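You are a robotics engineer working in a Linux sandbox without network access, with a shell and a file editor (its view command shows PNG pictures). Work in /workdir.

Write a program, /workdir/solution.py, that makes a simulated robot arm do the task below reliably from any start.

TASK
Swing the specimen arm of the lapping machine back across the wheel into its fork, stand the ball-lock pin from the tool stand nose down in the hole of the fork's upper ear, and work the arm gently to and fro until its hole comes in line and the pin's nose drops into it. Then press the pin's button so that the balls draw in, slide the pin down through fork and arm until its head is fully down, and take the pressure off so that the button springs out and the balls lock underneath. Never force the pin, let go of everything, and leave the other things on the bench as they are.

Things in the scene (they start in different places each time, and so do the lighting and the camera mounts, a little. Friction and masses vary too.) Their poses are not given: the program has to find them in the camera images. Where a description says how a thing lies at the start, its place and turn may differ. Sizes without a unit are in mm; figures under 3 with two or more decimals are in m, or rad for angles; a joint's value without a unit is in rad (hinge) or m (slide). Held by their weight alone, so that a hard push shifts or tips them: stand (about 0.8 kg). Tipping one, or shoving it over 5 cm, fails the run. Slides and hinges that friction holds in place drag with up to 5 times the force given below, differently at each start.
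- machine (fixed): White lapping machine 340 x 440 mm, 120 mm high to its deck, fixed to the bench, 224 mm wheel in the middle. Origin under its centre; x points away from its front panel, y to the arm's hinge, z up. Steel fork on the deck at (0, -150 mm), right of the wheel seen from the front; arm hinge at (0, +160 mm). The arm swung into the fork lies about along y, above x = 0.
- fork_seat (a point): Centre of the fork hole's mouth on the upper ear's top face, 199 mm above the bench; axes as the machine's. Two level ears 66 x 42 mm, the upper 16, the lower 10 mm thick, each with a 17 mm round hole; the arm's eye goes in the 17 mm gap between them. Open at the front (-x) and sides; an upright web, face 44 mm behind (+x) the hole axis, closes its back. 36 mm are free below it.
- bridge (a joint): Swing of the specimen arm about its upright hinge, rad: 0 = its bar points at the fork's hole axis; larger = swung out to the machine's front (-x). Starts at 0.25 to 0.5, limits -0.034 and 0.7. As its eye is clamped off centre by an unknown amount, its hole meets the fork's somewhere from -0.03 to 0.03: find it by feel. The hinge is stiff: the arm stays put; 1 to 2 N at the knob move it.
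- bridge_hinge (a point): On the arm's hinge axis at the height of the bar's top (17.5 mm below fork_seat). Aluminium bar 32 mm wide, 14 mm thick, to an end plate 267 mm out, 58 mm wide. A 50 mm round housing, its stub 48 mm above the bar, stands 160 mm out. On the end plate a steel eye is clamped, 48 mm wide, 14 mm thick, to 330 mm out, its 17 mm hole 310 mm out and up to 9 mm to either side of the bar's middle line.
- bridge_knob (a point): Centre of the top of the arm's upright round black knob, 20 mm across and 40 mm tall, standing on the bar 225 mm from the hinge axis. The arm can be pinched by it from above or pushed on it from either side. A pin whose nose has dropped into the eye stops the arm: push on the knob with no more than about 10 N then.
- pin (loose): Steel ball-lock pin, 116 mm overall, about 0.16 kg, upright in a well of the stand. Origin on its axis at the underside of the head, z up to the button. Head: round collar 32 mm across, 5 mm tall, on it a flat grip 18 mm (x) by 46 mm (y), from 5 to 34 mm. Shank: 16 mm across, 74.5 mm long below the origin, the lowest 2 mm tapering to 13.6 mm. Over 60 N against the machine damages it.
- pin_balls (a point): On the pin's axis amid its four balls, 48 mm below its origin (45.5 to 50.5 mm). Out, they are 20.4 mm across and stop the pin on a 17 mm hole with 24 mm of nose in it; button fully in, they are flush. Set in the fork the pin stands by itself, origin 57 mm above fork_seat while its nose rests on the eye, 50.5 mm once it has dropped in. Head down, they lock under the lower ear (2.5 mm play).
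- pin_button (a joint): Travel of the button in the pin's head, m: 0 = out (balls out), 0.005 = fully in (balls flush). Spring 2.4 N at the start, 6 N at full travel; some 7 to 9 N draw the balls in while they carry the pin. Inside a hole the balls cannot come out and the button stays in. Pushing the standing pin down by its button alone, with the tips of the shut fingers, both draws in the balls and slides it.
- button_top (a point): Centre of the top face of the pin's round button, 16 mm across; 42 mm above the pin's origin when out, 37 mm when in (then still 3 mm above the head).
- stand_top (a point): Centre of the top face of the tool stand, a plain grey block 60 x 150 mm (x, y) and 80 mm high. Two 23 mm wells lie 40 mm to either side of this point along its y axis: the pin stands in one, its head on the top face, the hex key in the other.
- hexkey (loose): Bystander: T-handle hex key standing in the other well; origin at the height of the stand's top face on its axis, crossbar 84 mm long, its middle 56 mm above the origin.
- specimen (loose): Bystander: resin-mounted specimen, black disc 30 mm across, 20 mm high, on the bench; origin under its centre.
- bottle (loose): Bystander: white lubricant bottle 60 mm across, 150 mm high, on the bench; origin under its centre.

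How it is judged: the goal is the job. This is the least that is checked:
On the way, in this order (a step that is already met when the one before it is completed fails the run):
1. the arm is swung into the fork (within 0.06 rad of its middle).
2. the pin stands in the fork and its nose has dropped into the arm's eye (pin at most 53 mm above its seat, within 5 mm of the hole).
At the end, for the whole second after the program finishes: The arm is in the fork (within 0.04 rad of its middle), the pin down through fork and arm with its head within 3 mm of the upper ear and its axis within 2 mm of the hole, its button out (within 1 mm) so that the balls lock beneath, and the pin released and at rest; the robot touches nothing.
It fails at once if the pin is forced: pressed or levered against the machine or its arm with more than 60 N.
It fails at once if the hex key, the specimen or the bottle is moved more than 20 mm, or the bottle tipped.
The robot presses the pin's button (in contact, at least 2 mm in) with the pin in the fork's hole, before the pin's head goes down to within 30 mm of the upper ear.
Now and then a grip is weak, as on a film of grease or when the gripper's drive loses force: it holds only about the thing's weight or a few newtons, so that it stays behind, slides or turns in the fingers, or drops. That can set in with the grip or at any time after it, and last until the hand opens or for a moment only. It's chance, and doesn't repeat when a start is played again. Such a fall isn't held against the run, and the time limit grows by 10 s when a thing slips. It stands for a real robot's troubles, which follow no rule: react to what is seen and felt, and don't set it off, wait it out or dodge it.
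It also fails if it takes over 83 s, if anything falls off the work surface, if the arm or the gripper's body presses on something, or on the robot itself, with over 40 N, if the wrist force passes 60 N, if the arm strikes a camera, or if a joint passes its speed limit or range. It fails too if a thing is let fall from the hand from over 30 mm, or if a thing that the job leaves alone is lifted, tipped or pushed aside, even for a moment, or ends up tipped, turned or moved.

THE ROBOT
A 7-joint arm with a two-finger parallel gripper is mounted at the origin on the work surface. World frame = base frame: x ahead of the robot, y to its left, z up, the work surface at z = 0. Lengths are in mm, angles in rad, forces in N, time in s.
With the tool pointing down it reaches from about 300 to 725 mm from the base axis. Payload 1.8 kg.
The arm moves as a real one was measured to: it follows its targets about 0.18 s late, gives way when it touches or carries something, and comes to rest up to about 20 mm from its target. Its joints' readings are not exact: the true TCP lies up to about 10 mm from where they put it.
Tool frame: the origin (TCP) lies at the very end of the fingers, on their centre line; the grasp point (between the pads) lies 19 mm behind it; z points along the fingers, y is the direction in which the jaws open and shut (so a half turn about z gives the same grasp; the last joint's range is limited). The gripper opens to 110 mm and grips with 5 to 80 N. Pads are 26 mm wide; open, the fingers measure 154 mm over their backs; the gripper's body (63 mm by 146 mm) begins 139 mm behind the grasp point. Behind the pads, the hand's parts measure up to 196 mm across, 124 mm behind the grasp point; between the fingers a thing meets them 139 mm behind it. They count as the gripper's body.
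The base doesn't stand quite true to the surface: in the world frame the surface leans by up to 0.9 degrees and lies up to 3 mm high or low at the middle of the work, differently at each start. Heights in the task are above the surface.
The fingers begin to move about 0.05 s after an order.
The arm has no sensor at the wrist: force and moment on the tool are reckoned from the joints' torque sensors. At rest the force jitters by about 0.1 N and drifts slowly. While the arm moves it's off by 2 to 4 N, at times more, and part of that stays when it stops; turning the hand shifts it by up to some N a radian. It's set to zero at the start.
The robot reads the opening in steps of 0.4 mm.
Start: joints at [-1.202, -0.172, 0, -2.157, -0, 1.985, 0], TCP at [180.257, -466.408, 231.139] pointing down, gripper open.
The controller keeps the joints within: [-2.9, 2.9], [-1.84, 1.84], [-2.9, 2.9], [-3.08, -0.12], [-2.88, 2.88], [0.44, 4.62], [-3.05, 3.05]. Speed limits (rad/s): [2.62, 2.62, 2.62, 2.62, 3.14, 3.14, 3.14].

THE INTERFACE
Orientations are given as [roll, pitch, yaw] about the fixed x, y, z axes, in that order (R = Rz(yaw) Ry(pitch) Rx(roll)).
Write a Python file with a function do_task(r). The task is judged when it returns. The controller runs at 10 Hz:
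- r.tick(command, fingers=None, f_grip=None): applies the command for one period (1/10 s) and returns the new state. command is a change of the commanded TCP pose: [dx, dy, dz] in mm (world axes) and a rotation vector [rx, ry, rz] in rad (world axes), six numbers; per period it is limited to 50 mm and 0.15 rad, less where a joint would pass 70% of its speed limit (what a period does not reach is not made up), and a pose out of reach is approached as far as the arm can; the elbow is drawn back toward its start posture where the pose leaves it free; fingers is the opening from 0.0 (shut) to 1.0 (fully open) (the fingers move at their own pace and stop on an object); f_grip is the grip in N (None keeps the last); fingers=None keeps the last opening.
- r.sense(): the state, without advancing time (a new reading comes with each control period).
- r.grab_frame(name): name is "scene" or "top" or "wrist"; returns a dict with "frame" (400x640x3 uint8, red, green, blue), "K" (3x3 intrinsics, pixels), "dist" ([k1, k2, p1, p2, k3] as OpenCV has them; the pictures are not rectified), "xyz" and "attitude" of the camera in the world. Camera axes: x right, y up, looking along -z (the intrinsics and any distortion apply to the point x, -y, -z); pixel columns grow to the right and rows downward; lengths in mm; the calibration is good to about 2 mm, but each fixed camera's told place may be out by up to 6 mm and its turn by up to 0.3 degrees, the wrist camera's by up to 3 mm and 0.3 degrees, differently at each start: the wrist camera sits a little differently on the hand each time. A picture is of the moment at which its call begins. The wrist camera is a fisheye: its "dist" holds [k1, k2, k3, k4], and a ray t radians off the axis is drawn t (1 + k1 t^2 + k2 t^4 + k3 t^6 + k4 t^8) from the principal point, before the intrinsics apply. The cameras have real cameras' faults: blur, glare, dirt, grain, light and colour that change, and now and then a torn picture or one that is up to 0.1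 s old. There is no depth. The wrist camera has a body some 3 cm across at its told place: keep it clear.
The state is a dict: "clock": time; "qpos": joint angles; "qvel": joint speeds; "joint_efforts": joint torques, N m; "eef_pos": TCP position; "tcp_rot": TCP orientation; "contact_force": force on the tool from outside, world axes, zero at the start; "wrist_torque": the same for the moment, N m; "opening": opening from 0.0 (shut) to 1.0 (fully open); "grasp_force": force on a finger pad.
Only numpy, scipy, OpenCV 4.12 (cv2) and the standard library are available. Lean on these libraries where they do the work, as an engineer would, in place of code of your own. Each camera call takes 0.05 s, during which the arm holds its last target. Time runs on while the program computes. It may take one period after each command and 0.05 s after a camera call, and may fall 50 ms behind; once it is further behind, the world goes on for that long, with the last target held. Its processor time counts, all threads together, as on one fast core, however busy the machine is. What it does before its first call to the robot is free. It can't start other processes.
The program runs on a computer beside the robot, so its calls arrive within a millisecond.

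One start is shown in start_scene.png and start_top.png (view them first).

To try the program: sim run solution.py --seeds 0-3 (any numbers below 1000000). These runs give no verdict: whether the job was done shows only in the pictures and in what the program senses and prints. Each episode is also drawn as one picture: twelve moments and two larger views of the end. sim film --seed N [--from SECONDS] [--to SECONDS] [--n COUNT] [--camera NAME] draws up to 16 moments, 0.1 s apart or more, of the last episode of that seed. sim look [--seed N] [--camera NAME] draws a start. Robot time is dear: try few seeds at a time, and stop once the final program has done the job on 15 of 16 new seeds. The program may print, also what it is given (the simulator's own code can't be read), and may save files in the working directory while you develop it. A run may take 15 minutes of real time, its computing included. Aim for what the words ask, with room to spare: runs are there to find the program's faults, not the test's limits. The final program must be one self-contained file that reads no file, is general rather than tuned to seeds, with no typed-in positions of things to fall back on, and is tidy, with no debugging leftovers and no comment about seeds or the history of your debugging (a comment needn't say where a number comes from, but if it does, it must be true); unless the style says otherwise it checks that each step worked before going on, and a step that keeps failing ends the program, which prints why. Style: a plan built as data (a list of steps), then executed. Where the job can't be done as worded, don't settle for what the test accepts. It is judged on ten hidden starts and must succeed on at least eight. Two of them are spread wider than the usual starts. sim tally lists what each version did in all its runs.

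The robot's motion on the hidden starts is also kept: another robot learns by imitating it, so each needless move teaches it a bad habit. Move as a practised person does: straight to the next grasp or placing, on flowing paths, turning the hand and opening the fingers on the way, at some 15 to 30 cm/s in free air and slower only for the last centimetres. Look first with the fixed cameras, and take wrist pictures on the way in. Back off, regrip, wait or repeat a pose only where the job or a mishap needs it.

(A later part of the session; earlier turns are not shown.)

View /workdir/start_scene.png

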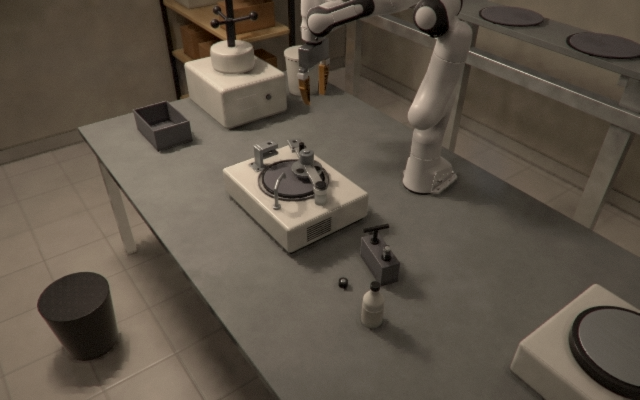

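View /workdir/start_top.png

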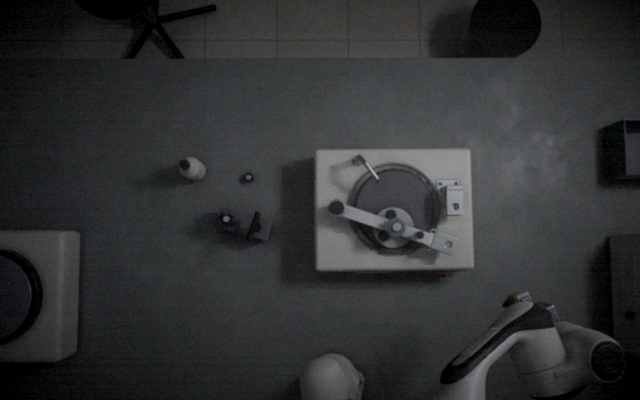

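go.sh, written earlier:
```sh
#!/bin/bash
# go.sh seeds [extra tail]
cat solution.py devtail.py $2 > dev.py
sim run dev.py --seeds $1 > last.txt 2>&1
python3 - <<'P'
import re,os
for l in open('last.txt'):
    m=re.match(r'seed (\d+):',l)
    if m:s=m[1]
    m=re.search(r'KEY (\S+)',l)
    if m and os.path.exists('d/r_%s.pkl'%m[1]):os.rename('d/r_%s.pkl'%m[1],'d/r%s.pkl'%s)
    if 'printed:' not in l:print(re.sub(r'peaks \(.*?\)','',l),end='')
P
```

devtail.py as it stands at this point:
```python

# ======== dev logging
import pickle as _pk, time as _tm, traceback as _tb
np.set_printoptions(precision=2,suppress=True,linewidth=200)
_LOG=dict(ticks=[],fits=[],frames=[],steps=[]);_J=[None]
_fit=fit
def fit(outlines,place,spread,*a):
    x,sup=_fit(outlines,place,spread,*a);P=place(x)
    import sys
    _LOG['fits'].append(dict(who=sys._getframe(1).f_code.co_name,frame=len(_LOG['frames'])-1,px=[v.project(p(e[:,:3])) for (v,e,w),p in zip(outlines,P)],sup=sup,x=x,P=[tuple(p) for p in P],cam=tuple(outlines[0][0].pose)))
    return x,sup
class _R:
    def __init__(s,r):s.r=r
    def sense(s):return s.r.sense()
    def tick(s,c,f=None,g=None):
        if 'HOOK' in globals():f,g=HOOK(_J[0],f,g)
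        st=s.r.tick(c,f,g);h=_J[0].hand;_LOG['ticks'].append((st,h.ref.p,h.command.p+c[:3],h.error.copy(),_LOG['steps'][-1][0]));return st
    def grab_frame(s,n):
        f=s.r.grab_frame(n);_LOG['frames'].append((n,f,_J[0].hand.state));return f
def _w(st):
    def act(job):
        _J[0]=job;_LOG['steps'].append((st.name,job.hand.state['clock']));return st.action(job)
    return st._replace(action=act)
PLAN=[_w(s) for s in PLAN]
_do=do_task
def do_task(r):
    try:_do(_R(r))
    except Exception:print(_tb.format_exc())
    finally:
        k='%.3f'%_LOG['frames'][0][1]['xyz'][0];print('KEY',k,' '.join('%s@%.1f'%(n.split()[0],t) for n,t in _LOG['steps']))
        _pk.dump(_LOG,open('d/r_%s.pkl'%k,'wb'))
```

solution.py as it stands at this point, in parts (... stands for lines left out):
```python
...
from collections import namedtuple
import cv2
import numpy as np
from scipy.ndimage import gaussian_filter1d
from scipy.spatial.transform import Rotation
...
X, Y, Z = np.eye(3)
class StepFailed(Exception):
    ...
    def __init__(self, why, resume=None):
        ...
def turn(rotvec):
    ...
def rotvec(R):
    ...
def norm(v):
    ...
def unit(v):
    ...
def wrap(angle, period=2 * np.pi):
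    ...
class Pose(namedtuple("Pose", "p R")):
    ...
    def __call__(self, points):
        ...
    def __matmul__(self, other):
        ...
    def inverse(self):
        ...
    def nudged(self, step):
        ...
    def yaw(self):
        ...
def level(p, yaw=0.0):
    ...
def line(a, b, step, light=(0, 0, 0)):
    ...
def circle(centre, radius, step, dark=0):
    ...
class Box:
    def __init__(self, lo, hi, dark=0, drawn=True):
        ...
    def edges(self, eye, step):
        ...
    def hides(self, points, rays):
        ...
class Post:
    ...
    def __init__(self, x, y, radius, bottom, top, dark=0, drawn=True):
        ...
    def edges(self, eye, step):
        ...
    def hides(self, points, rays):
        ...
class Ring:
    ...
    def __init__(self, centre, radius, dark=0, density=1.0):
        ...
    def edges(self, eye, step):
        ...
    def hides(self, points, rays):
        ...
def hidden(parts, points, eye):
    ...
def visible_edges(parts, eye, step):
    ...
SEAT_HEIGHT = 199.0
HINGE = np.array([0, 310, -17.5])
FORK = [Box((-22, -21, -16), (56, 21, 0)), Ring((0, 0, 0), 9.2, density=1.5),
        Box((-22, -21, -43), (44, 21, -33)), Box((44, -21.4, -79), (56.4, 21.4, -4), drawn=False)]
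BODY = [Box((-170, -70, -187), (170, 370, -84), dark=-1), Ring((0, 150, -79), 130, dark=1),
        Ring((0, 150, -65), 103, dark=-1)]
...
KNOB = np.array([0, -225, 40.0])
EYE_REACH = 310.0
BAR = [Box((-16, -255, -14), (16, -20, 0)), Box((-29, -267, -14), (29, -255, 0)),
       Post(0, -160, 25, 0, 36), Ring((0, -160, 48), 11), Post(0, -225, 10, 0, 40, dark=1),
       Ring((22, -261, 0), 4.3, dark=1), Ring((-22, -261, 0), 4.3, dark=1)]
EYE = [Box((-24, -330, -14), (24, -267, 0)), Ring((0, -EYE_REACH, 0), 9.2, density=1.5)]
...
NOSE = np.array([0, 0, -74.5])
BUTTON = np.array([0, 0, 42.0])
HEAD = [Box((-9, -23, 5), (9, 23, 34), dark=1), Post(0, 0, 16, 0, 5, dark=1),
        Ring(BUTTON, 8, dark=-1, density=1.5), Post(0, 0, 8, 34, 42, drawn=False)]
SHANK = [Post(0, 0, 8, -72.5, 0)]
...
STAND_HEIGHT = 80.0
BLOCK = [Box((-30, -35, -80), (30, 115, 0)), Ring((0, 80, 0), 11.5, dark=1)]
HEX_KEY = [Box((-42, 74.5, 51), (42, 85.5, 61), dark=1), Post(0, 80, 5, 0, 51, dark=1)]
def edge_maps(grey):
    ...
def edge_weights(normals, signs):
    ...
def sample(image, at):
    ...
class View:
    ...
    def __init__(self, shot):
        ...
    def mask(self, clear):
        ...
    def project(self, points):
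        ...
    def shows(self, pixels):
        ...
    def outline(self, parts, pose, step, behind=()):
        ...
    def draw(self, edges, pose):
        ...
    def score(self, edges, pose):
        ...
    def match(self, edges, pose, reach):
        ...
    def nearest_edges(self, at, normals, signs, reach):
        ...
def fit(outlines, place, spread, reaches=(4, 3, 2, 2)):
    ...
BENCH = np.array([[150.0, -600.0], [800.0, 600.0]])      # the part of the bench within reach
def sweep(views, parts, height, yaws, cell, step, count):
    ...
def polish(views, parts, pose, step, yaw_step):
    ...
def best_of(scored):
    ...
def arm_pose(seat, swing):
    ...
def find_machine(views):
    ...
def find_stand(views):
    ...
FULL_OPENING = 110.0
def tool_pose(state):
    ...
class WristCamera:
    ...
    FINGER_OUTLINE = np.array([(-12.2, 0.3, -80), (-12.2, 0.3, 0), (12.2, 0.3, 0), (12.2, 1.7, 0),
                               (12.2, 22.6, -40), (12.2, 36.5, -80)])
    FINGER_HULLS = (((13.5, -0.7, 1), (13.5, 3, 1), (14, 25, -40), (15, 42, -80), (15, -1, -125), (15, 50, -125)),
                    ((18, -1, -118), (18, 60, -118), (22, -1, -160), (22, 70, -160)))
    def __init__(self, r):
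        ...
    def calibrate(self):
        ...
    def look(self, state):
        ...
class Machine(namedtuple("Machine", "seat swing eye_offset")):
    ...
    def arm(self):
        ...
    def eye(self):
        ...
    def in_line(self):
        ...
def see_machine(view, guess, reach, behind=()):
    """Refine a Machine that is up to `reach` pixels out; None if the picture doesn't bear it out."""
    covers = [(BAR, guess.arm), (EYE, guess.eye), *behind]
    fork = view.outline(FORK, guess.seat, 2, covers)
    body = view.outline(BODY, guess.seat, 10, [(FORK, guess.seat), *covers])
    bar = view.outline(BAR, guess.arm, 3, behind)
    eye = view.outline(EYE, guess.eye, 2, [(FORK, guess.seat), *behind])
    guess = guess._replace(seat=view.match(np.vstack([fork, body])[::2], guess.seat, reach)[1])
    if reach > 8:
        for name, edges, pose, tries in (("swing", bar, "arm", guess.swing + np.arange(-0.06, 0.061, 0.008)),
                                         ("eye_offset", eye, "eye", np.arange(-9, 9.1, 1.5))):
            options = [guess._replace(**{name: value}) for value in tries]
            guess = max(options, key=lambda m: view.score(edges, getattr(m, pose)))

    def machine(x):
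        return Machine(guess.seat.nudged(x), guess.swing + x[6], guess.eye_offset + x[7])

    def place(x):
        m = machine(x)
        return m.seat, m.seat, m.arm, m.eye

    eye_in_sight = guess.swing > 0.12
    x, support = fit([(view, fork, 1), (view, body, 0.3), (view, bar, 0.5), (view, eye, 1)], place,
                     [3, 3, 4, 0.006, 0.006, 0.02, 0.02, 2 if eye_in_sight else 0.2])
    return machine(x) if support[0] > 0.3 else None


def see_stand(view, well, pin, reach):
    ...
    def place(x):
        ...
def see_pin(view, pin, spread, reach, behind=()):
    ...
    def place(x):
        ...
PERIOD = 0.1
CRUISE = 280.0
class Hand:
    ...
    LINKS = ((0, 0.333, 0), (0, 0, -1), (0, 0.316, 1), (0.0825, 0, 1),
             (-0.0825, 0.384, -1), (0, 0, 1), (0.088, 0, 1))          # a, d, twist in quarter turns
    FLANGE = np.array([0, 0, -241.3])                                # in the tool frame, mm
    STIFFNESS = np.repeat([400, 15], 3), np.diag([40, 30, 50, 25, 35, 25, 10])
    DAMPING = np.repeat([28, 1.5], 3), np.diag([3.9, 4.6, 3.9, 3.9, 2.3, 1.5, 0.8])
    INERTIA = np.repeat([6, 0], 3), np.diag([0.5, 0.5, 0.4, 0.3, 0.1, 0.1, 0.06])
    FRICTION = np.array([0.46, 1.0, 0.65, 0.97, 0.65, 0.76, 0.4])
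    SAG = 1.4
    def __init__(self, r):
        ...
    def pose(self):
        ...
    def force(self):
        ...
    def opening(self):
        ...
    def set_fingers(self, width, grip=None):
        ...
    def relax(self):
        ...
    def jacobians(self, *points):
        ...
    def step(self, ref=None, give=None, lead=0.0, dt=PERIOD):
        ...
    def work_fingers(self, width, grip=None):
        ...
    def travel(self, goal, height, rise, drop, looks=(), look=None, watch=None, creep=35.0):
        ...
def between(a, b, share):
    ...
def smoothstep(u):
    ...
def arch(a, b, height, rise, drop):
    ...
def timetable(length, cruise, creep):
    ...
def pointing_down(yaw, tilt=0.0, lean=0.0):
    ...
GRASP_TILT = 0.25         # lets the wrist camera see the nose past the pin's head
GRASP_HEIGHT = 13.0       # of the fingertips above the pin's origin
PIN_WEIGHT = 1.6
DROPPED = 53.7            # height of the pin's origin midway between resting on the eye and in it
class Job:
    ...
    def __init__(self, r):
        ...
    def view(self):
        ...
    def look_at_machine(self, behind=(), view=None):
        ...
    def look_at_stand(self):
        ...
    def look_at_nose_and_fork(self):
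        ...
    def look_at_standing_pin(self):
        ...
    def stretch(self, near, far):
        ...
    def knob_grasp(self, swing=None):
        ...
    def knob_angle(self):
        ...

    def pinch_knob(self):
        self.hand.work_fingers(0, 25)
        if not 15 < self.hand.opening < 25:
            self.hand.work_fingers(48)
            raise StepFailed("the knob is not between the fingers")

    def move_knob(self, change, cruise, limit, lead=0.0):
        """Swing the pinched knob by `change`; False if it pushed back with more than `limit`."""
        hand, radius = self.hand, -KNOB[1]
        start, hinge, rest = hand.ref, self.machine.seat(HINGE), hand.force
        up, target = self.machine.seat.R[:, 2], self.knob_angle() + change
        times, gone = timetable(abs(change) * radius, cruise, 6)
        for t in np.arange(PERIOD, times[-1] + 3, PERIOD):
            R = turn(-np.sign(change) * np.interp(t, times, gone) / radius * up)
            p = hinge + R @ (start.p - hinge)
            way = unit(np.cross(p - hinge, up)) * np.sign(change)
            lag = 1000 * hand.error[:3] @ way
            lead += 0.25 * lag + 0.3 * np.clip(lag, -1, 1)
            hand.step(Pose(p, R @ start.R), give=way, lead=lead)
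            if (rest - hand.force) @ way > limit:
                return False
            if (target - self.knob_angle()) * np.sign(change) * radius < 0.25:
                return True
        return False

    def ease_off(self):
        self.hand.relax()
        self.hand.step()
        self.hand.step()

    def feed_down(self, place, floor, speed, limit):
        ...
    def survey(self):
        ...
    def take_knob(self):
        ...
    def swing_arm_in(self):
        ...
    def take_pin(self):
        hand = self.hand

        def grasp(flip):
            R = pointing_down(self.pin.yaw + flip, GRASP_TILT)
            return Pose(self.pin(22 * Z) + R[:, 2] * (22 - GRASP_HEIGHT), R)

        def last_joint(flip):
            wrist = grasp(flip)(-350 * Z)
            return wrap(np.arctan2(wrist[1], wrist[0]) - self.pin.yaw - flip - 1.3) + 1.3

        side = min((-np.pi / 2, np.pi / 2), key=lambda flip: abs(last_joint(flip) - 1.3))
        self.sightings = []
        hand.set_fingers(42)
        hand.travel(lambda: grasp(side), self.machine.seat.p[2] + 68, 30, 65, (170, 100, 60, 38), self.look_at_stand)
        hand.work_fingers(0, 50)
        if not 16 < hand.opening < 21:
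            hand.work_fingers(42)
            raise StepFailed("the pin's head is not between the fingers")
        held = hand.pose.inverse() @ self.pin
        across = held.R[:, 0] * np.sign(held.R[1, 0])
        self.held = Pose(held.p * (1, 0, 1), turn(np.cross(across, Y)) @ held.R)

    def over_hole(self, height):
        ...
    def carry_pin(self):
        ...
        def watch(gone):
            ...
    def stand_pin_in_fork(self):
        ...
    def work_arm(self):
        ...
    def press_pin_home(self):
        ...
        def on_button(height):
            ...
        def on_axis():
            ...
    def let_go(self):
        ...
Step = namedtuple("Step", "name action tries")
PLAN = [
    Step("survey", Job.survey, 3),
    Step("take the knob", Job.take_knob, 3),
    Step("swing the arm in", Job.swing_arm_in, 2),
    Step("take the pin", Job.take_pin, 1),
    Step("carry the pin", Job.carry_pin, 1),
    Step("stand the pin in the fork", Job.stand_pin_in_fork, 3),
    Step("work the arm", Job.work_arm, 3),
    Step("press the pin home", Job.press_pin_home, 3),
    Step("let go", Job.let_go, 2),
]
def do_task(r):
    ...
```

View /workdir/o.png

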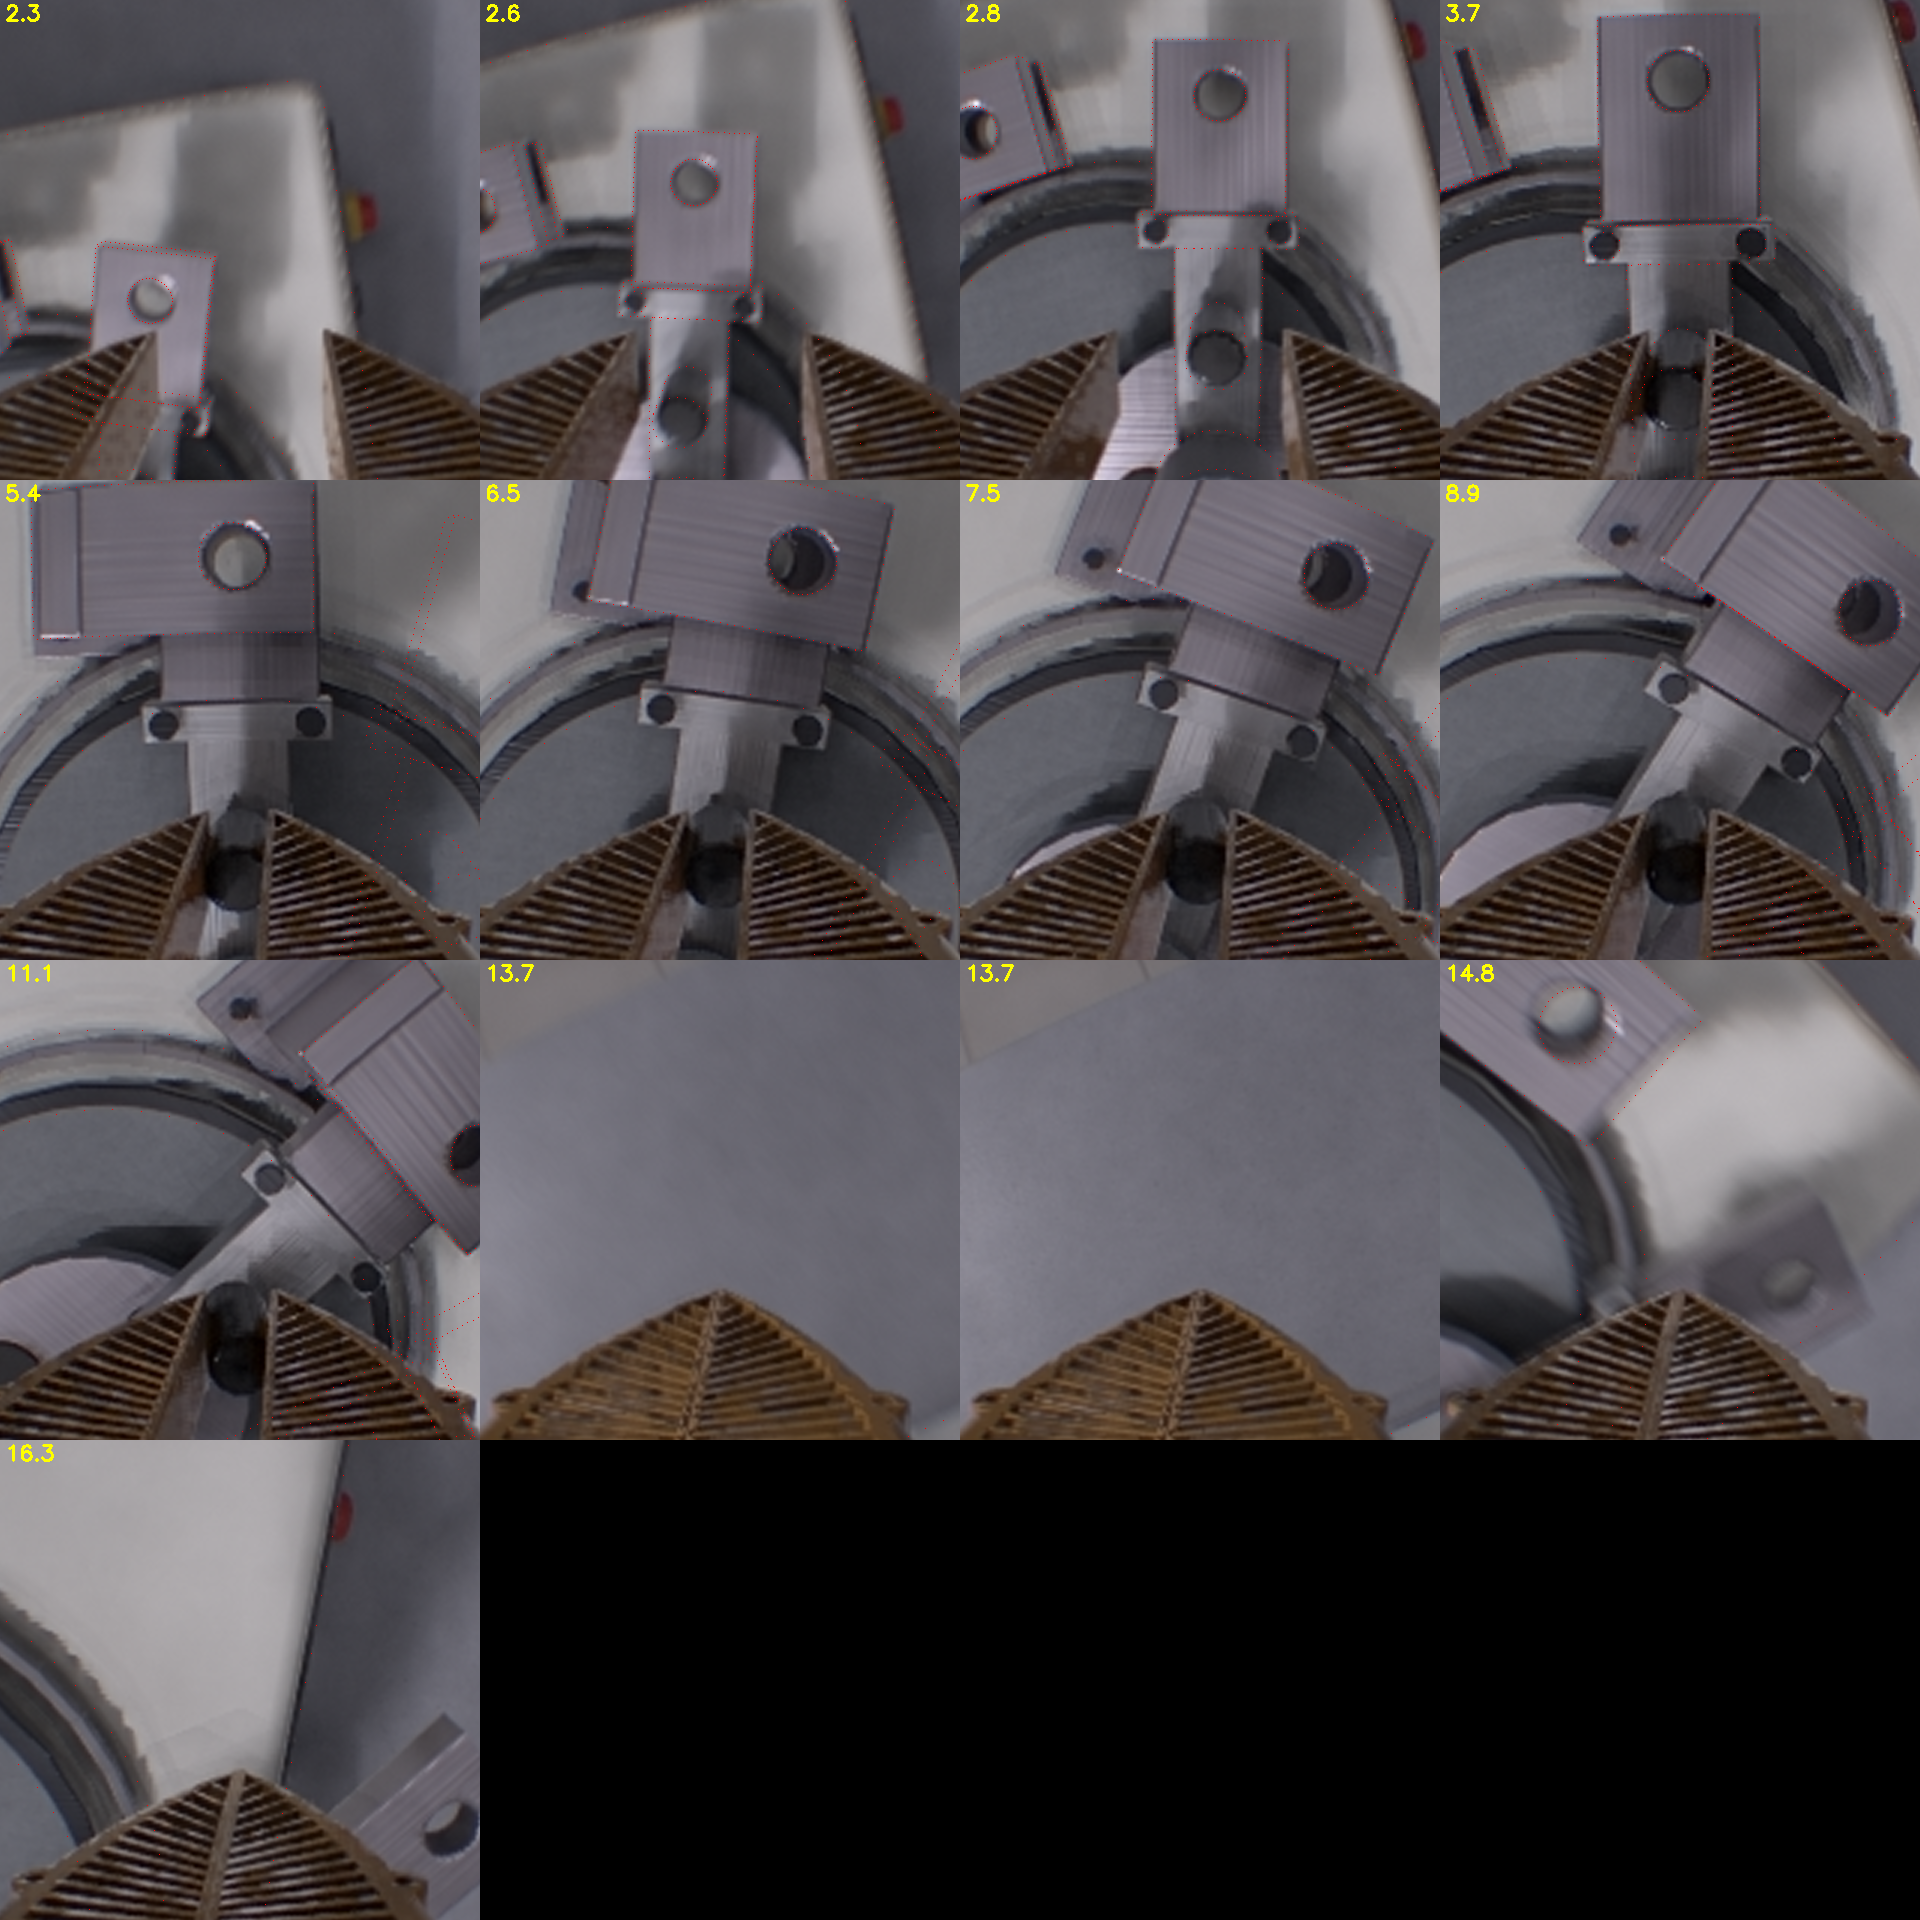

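```bash
cd /workdir; python3 show.py t 3 0 5.5; cat > ed.py <<'E'
class Ed:
    def __enter__(s):s.s=open('solution.py').read();return s
    def __call__(s,a,b):
        assert s.s.count(a)==1,(s.s.count(a),a);s.s=s.s.replace(a,b)
    def span(s,a,b,new):
        i=s.s.index(a);j=s.s.index(b,i+1);s.s=s.s[:i]+new+s.s[j:]
    def __exit__(s,e,*a):
        if not e:open('solution.py','w').write(s.s)
E
python3 - <<'E'
from ed import Ed
with Ed() as e:
    e("if support[0] > 0.3 else None","if support[0] > 0.3 and (behind or support[2] > 0.25) else None")
    e.span("    def move_knob","    def ease_off",'''    def move_knob(self, change, cruise, limit):
        """Swing the pinched knob by `change`; False if it was stopped or pushed back with over `limit`."""
        hand, radius, sense = self.hand, -KNOB[1], np.sign(change)
        start, hinge, rest = hand.ref, self.machine.seat(HINGE), hand.force
        up, target = self.machine.seat.R[:, 2], self.machine.swing + change
        slack = self.machine.swing - self.knob_angle()
        times, gone = timetable(abs(change) * radius, cruise, 6)
        lead = 0.0
        for t in np.arange(PERIOD, times[-1] + 3, PERIOD):
            R = turn(-sense * np.interp(t, times, gone) / radius * up)
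            p = hinge + R @ (start.p - hinge)
            way = unit(np.cross(p - hinge, up)) * sense
            lag = 1000 * hand.error[:3] @ way
            lead += 0.25 * np.clip(lag, -12, 12) + 0.3 * np.clip(lag, -1, 1)
            hand.step(Pose(p, R @ start.R), give=way, lead=lead)
            self.machine = self.machine._replace(swing=self.knob_angle() + slack)
            if (rest - hand.force) @ way > limit or lead + lag > 70:
                break
            if (target - self.machine.swing) * sense * radius < 0.25:
                return True
        return False

''')
E
./go.sh 3; python3 show.py f 3 3.5 99; python3 show.py t 3 7.5 99
```

View /workdir/o.png

```text
0.82 take  [ 180.3 -466.4  229.6] c [-0.2  2.8 11.8] e [0. 0. 0.] F [-0.2 -0.1  0. ] 100.9 0
0.93 take  [ 180.4 -466.8  230.1] c [ 3.7  4.  23.9] e [0.  0.  0.3] F [-0.1 -0.1 -1.5] 64.8 0
1.02 take  [ 180.9 -468.   234.5] c [11.3 14.1 36.6] e [-0.   0.5  1.9] F [-0.  -0.9 -2.9] 50.1 0
1.12 take  [ 182.7 -467.   244.7] c [22.  42.  30.4] e [0.3 2.7 3.3] F [-0.3 -2.  -2.8] 48.4 0
1.23 take  [ 190.5 -458.   257.3] c [31.3 60.5 15.5] e [1.8 6.  2.8] F [-2.4 -3.6 -1.9] 48.0 0
1.32 take  [ 206.5 -438.4  267.8] c [29.9 61.6  2.5] e [1.9 7.3 0.6] F [-1.3 -1.9  0.3] 48.0 0
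1.43 take  [ 227.2 -413.6  272.8] c [21.7 51.7 -3.7] e [-1.4  4.1 -2.2] F [ 0.1 -1.  -0.4] 48.0 0
1.52 take  [ 245.7 -389.6  272.8] c [18.  44.5 -0.7] e [-6.4 -0.3 -3.3] F [ 0.6 -1.3 -0.8] 48.0 0
1.62 take  [ 260.1 -369.   271.5] c [20.9 45.6  2.8] e [-8.2 -2.6 -2.2] F [-0.8 -1.  -2.3] 48.0 0
1.73 take  [ 274.1 -350.6  271.4] c [25.6 50.8  3.3] e [-5.5 -1.2 -0.6] F [-1.2 -2.7 -0.4] 48.0 0
1.82 take  [ 290.6 -330.5  272.3] c [26.6 54.4  1.7] e [-2.5  2.5 -0.4] F [-1.5 -1.5 -1.2] 48.0 0
1.93 take  [ 309.1 -307.4  273.1] c [24.4 52.6  0.2] e [-1.9  4.7 -1.3] F [-0.4 -1.5 -1. ] 48.0 0
2.02 take  [ 327.6 -282.8  273.1] c [22.  47.9 -0. ] e [-3.3  3.6 -2.1] F [-0.  -0.9 -2.2] 48.0 0
2.12 take  [ 344.4 -259.4  272.8] c [21.9 44.8  0.5] e [-4.6  1.3 -2.1] F [-0.3 -1.4 -1.7] 48.0 0
2.23 take  [ 359.7 -237.9  272.2] c [28.2 43.3  6.4] e [-4.3  0.1 -1.8] F [-0.1  0.3 -1. ] 48.0 0
2.33 take  [ 373.9 -217.   271.2] c [36.3 43.9  4.2] e [-2.6  0.7 -1.2] F [-0.4 -1.7 -2.4] 48.0 0
2.48 take  [ 396.8 -187.1  272.3] c [47.4 30.5 -7.2] e [ 0.4  2.  -0.2] F [ 0.  -1.1 -1.5] 48.0 0
2.58 take  [ 411.5 -171.1  271.2] c [ 35.5  22.4 -23.3] e [-0.5 -1.1 -2.6] F [-0.7 -0.3  0.1] 48.0 0
2.73 take  [ 432.4 -151.2  258. ] c [ 12.   14.1 -38.2] e [ 3.8  3.3 -5.6] F [ 1.  -0.6 -1.2] 48.0 0
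2.83 take  [ 439.9 -144.1  243.8] c [ -7.9 -12.5 -28.7] e [-1.9  0.5 -3.7] F [ 1.3 -0.5  0.3] 48.0 0
2.98 take  [ 436.8 -146.2  219.4] c [  3.4   2.8 -14.1] e [-3.4  0.9 -4.1] F [ 0.5 -0.9 -3.1] 48.0 0
3.08 take  [ 433.3 -148.7  210.4] c [ 6.4  8.1 -2.2] e [1.3 5.3 5.2] F [-0.5 -2.2 -1.5] 48.0 0
3.17 take  [ 435.2 -145.1  206. ] c [10.   5.8 -8.1] e [4.7 8.6 4.1] F [ 0.3 -1.8 -1.2] 48.0 0
3.27 take  [ 438.3 -139.   203.9] c [ 4.6 -3.1 -8.7] e [2.8 5.5 1.4] F [-0.6 -0.6 -1.3] 48.0 0
3.38 take  [ 439.4 -135.8  201.5] c [  1.9 -10.1  -6.1] e [-0.4 -0.3 -1.5] F [-0.2 -0.7 -1.6] 48.0 0
3.48 take  [ 438.  -137.4  199.3] c [ 8.6 -9.2 -0.6] e [-1.4 -3.4 -2.1] F [ 0.2 -0.5 -1.3] 38.9 0
3.58 take  [ 437.5 -140.3  198.5] c [ 4.2 -3.6 -4.3] e [-0.1 -1.8 -1.2] F [-2.6  5.   3.7] 17.2 25
3.67 take  [ 437.7 -140.   198.5] c [ 4.4 -2.  -4.5] e [ 0.4  1.1 -0.6] F [-1.2 -0.2 -0.4] 17.2 25
3.83 swing [ 437.7 -140.   198.5] c [13.1 -5.9  0.6] e [0. 0. 0.] F [-1.  -0.5 -0.8] 17.2 25
3.92 swing [ 438.  -140.1  198.6] c [26.2 -8.3  0.6] e [ 0.3 -0.1 -0. ] F [-4.6  1.9  0.6] 17.2 25
4.03 swing [ 440.7 -140.8  198.7] c [ 39.2 -10.2   1.4] e [ 2.  -0.5 -0. ] F [-4.4  1.6 -1.9] 17.2 25
4.12 swing [ 448.2 -142.4  198.8] c [ 37.9 -10.    2.9] e [ 4.7 -1.3  0. ] F [-4.2 -0.3 -1.8] 17.2 25
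4.22 swing [ 458.6 -144.3  198.9] c [32.  -9.3  4. ] e [ 5.9 -1.6  0.1] F [-3.7  0.2 -0.6] 17.2 25
4.33 swing [ 467.8 -145.5  199.1] c [21.6 -5.9  5.7] e [ 4.8 -1.5  0.2] F [-4.   0.5 -1.6] 17.2 25
4.42 swing [ 474.6 -146.2  199.2] c [19.2 -5.7  5.7] e [ 3.7 -1.5  0.2] F [-4.1  0.7 -0.7] 17.2 25
4.53 swing [ 480.1 -146.6  199.3] c [18.1 -5.8  5.7] e [ 3.3 -1.6  0.3] F [-3.7  0.2 -0.2] 17.2 25
4.62 swing [ 484.9 -146.8  199.4] c [16.9 -5.9  5.7] e [ 2.9 -1.7  0.3] F [-3.6  2.  -0.8] 17.2 25
4.72 swing [ 489.  -147.   199.5] c [15.7 -6.1  5.7] e [ 2.2 -1.8  0.3] F [-4.2  1.3 -0.8] 17.2 25
4.83 swing [ 492.2 -147.   199.5] c [14.7 -6.3  5.6] e [ 1.3 -1.8  0.3] F [-4.8  2.3 -0.2] 17.2 25
4.92 swing [ 494.8 -147.   199.6] c [13.7 -6.6  5.5] e [ 0.5 -1.9  0.3] F [-4.4  1.3 -1.1] 17.2 25
5.03 swing [ 496.8 -147.   199.6] c [12.6 -6.9  5.3] e [-0.1 -1.9  0.3] F [-4.2  1.1 -1.5] 17.2 25
5.12 swing [ 498.3 -147.   199.6] c [11.5 -7.2  5.1] e [-0.6 -2.   0.3] F [-3.3  1.2 -1.1] 17.2 25
5.22 swing [ 499.4 -147.   199.6] c [10.3 -7.5  5. ] e [-0.9 -2.   0.3] F [-3.7  2.  -1.8] 17.2 25
5.33 swing [ 500.  -146.9  199.6] c [ 0.7 -5.4  0.1] e [0. 0. 0.] F [-3.4  2.1 -0.3] 17.2 25
5.42 swing [ 500.  -147.   199.6] c [-6.1 -4.6  1.8] e [-0.6 -0.   0. ] F [-2.7  2.3 -0.7] 17.2 25
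seed 3: ran (10.77 s, 0.57 s of it while the program computed)
  : {'wrist_N': 9.4, 'joint_speed': 0.35}
    take the pin: the pin's head is not between the fingers
    Giving up: 'take the pin' keeps failing.
    KEY 363.333 survey@0.0 take@0.0 swing@3.7 take@5.7
seed 3 drawn, picture: /workdir/pics/film_19_3.png
1 run
3.67 see_machine [ 498.5 -232.3  201.3] [-22.2   7.7] [80 35 48 72] miss -84.31 off -0.44
5.42 see_machine [ 499.8 -230.6  202. ] [-20.1   4.9] [66 18 48 66] miss -0.54 off -0.46
7.77 see_stand [388.5 315.2  75.1] [0.7 1.2] [49 56] [-1.1  0.8  0. ] 0.01
8.02 see_stand [385.3 317.7  69.3] [-1.3  1.8] [69 63] [0.1 1.6 0. ] 0.06
8.17 see_stand [384.9 318.3  70.1] [-3.7  2.6] [63 65] [ 0.2  2.1 -0. ] 0.06
8.32 see_stand [384.8 318.6  71.7] [-6.2  2.6] [63 58] [-0.2  2.1  0. ] 0.07
7.57 take  [409.6 207.5 270.2] c [ -9.4  56.6 -16.3] e [-2.1  4.3 -0.6] F [ 0.7 -2.4 -0.3] 42.0 0
7.67 take  [402.5 235.4 266.3] c [ -8.7  51.3 -29. ] e [-2.   4.  -1.9] F [0.4 0.1 1.4] 42.0 0
7.77 take  [396.  261.6 256.5] c [ -7.4  41.6 -42.1] e [-1.6  2.6 -2.8] F [-0.6 -0.5 -0.9] 42.0 0
7.92 take  [388.  291.7 229.9] c [  1.  28. -60.] e [-1.4  1.4 -2.9] F [-0.6 -0.3 -0.3] 42.0 0
8.02 take  [388.2 304.5 206.7] c [  6.3   9.4 -56. ] e [ 0.8 -1.9  0.9] F [ 0.  -0.6  1.8] 42.0 0
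8.17 take  [390.7 311.7 163.6] c [ -1.6  12.6 -42.5] e [-1.6  1.9 -4.4] F [ 0.1 -1.4 -2.6] 42.0 0
8.32 take  [388.1 314.4 131. ] c [ -1.5  14.5 -20.5] e [-5.   4.1  5.3] F [-0.2 -1.8 -1.6] 42.0 0
8.47 take  [384.8 321.6 111.5] c [  4.5   5.4 -10.8] e [-3.4  5.2  6.8] F [-0.9 -0.3 -2.2] 42.0 0
8.57 take  [384.2 325.1 104.8] c [  5.7  -2.3 -12.4] e [-0.8 -0.4  5.1] F [ 0.   0.9 -1.8] 42.0 0
8.67 take  [384.9 324.2  99.2] c [  4.1  -3.9 -15.9] e [-0.5 -3.2  0.3] F [-0.3  0.5 -0.9] 42.0 0
8.77 take  [385.1 320.5  93. ] c [  3.8  -1.  -13.3] e [-1.5 -1.9 -1.9] F [-0.2 -0.2 -1. ] 42.0 0
8.87 take  [384.9 318.1  86.8] c [ 7.9 11.5 -1. ] e [-1.9  2.  -1.4] F [-0.5 -0.9 -2.1] 42.0 0
8.97 take  [384.5 319.   83.1] c [ 4.8 10.9 10.7] e [-1.7  4.5  0.8] F [ 0.4 -0.8 -1.2] 42.0 0
9.07 take  [384.5 321.3  83.7] c [-0.2  1.9  6.4] e [-1.3  3.7  2.5] F [ 0.2  0.  -1.2] 32.9 0
9.17 take  [385.7 323.6  86.2] c [-0.3 -3.9  1.3] e [-1.3  1.4  1.5] F [ 0.6 -2.7 -1.5] 15.8 59
9.27 take  [385.1 323.   86.9] c [-0.   0.6 -3.1] e [-2.5 -0.9 -1.2] F [-1.4 -1.  -2.8] 15.8 59
9.37 take  [384.5 322.4  86. ] c [ 4.4 -0.5  1.1] e [0. 0. 0.] F [-3.2 -1.7  6.7] 24.9 5
9.47 take  [386.4 322.3  87.1] c [ 1.3 -3.5  2.8] e [0.6 0.5 0.9] F [-1.4 -0.8 -1.9] 39.9 0
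```

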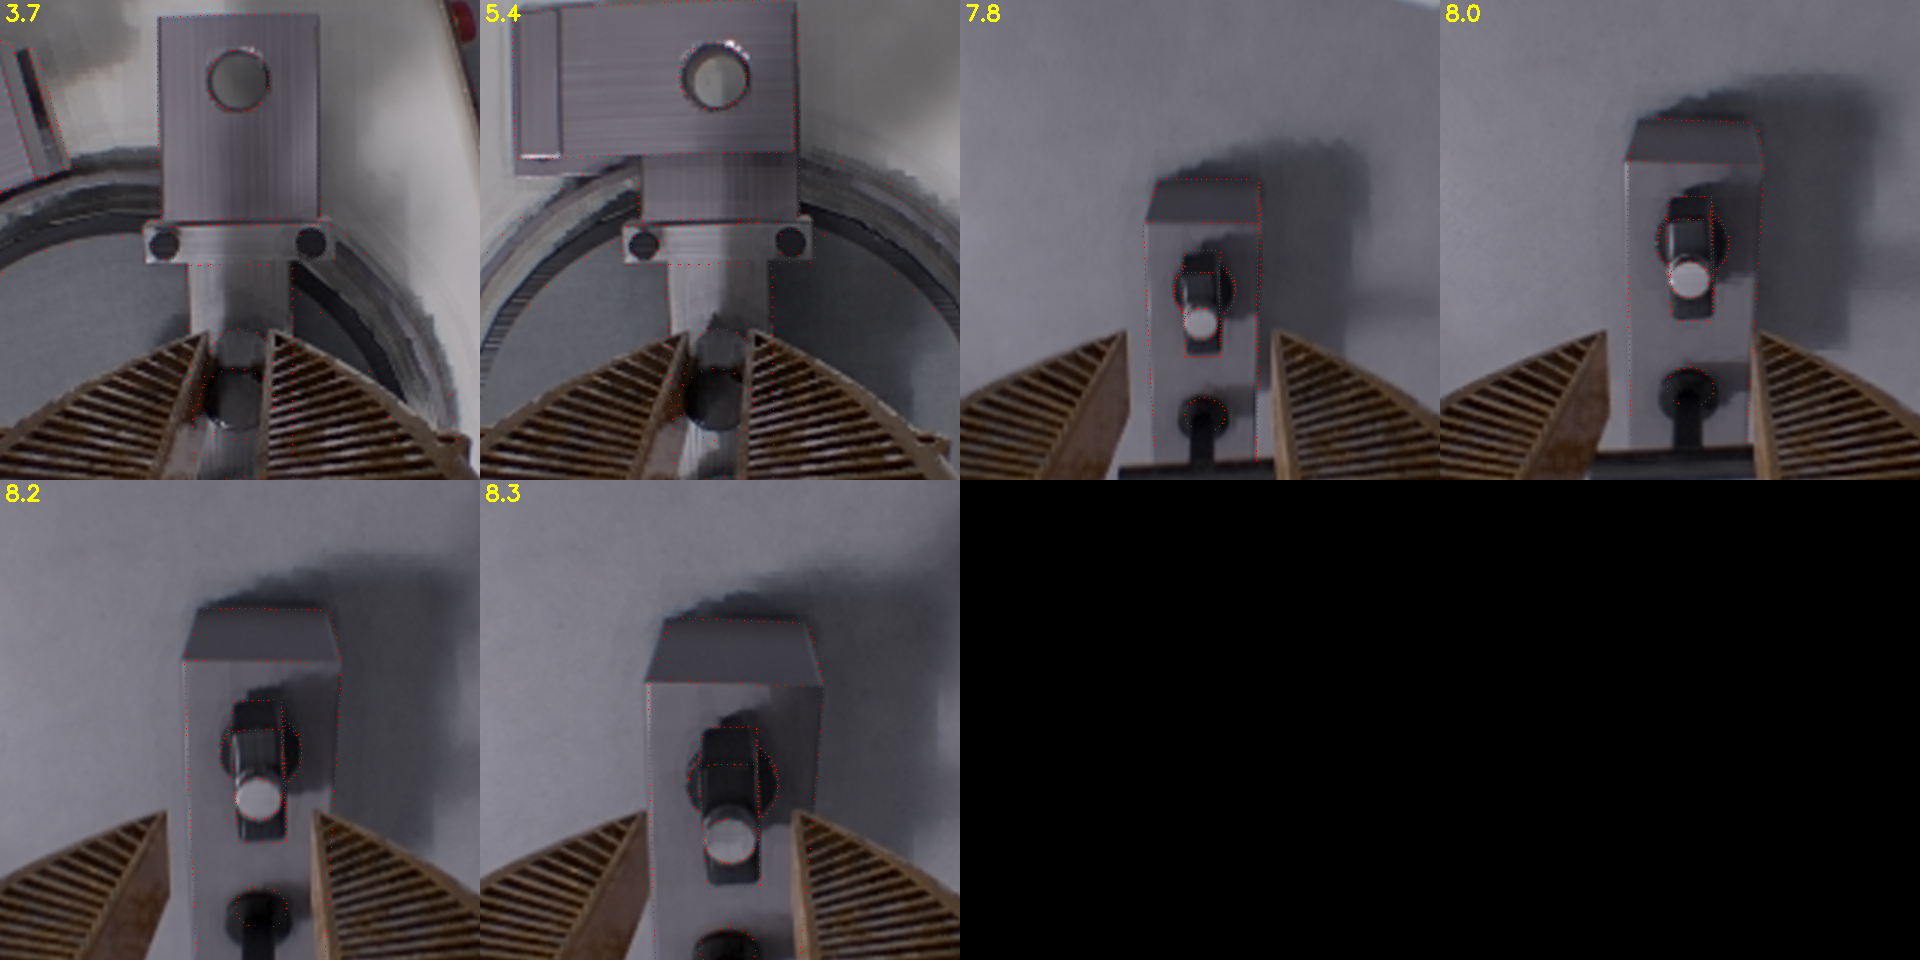

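```bash
cd /workdir; sed -i 's/if not 16 < hand.opening < 21/if not 14.5 < hand.opening < 21/; s/if not 15 < self.hand.opening < 25/if not 13 < self.hand.opening < 25/' solution.py; sed -i "s/st=s.r.tick(c,f,g);/st=s.r.tick(c,f,g);_LOG.setdefault('c',[]).append(c.copy());/" devtail.py; ./go.sh 3; ./go.sh 8; python3 show.py f 3 9 99; python3 show.py t 3 11.5 99
```

View /workdir/o.png

```text
seed 3: ran (10.79 s, 0.59 s of it while the program computed)
  : {'wrist_N': 5.92, 'joint_speed': 0.35}
    take the pin: the pin's head is not between the fingers
    Giving up: 'take the pin' keeps failing.
    KEY 363.333 survey@0.0 take@0.0 swing@3.7 take@5.7
seed 3 drawn, picture: /workdir/pics/film_20_3.png
1 run
seed 8: ran (22.35 s, 0.6 s of it while the program computed)
  : {'wrist_N': 18.56, 'joint_speed': 0.4}
    height 45.746178735983904
    pressed -2.6668778006693117
    The pin is home and locked.
    KEY 403.450 survey@0.0 take@0.0 swing@4.3 take@6.5 carry@10.0 stand@13.9 work@16.6 press@16.6 let@20.0
seed 8 drawn, picture: /workdir/pics/film_21_8.png
1 run
Traceback (most recent call last):
  File "/workdir/show.py", line 22, in <module>
    ims+=[ims[0]*0]*(-len(ims)%4);cv2.imwrite('o.png',np.vstack([np.hstack(ims[i:i+4]) for i in range(0,len(ims),4)]))
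          ~~~^^^
IndexError: list index out of range
```

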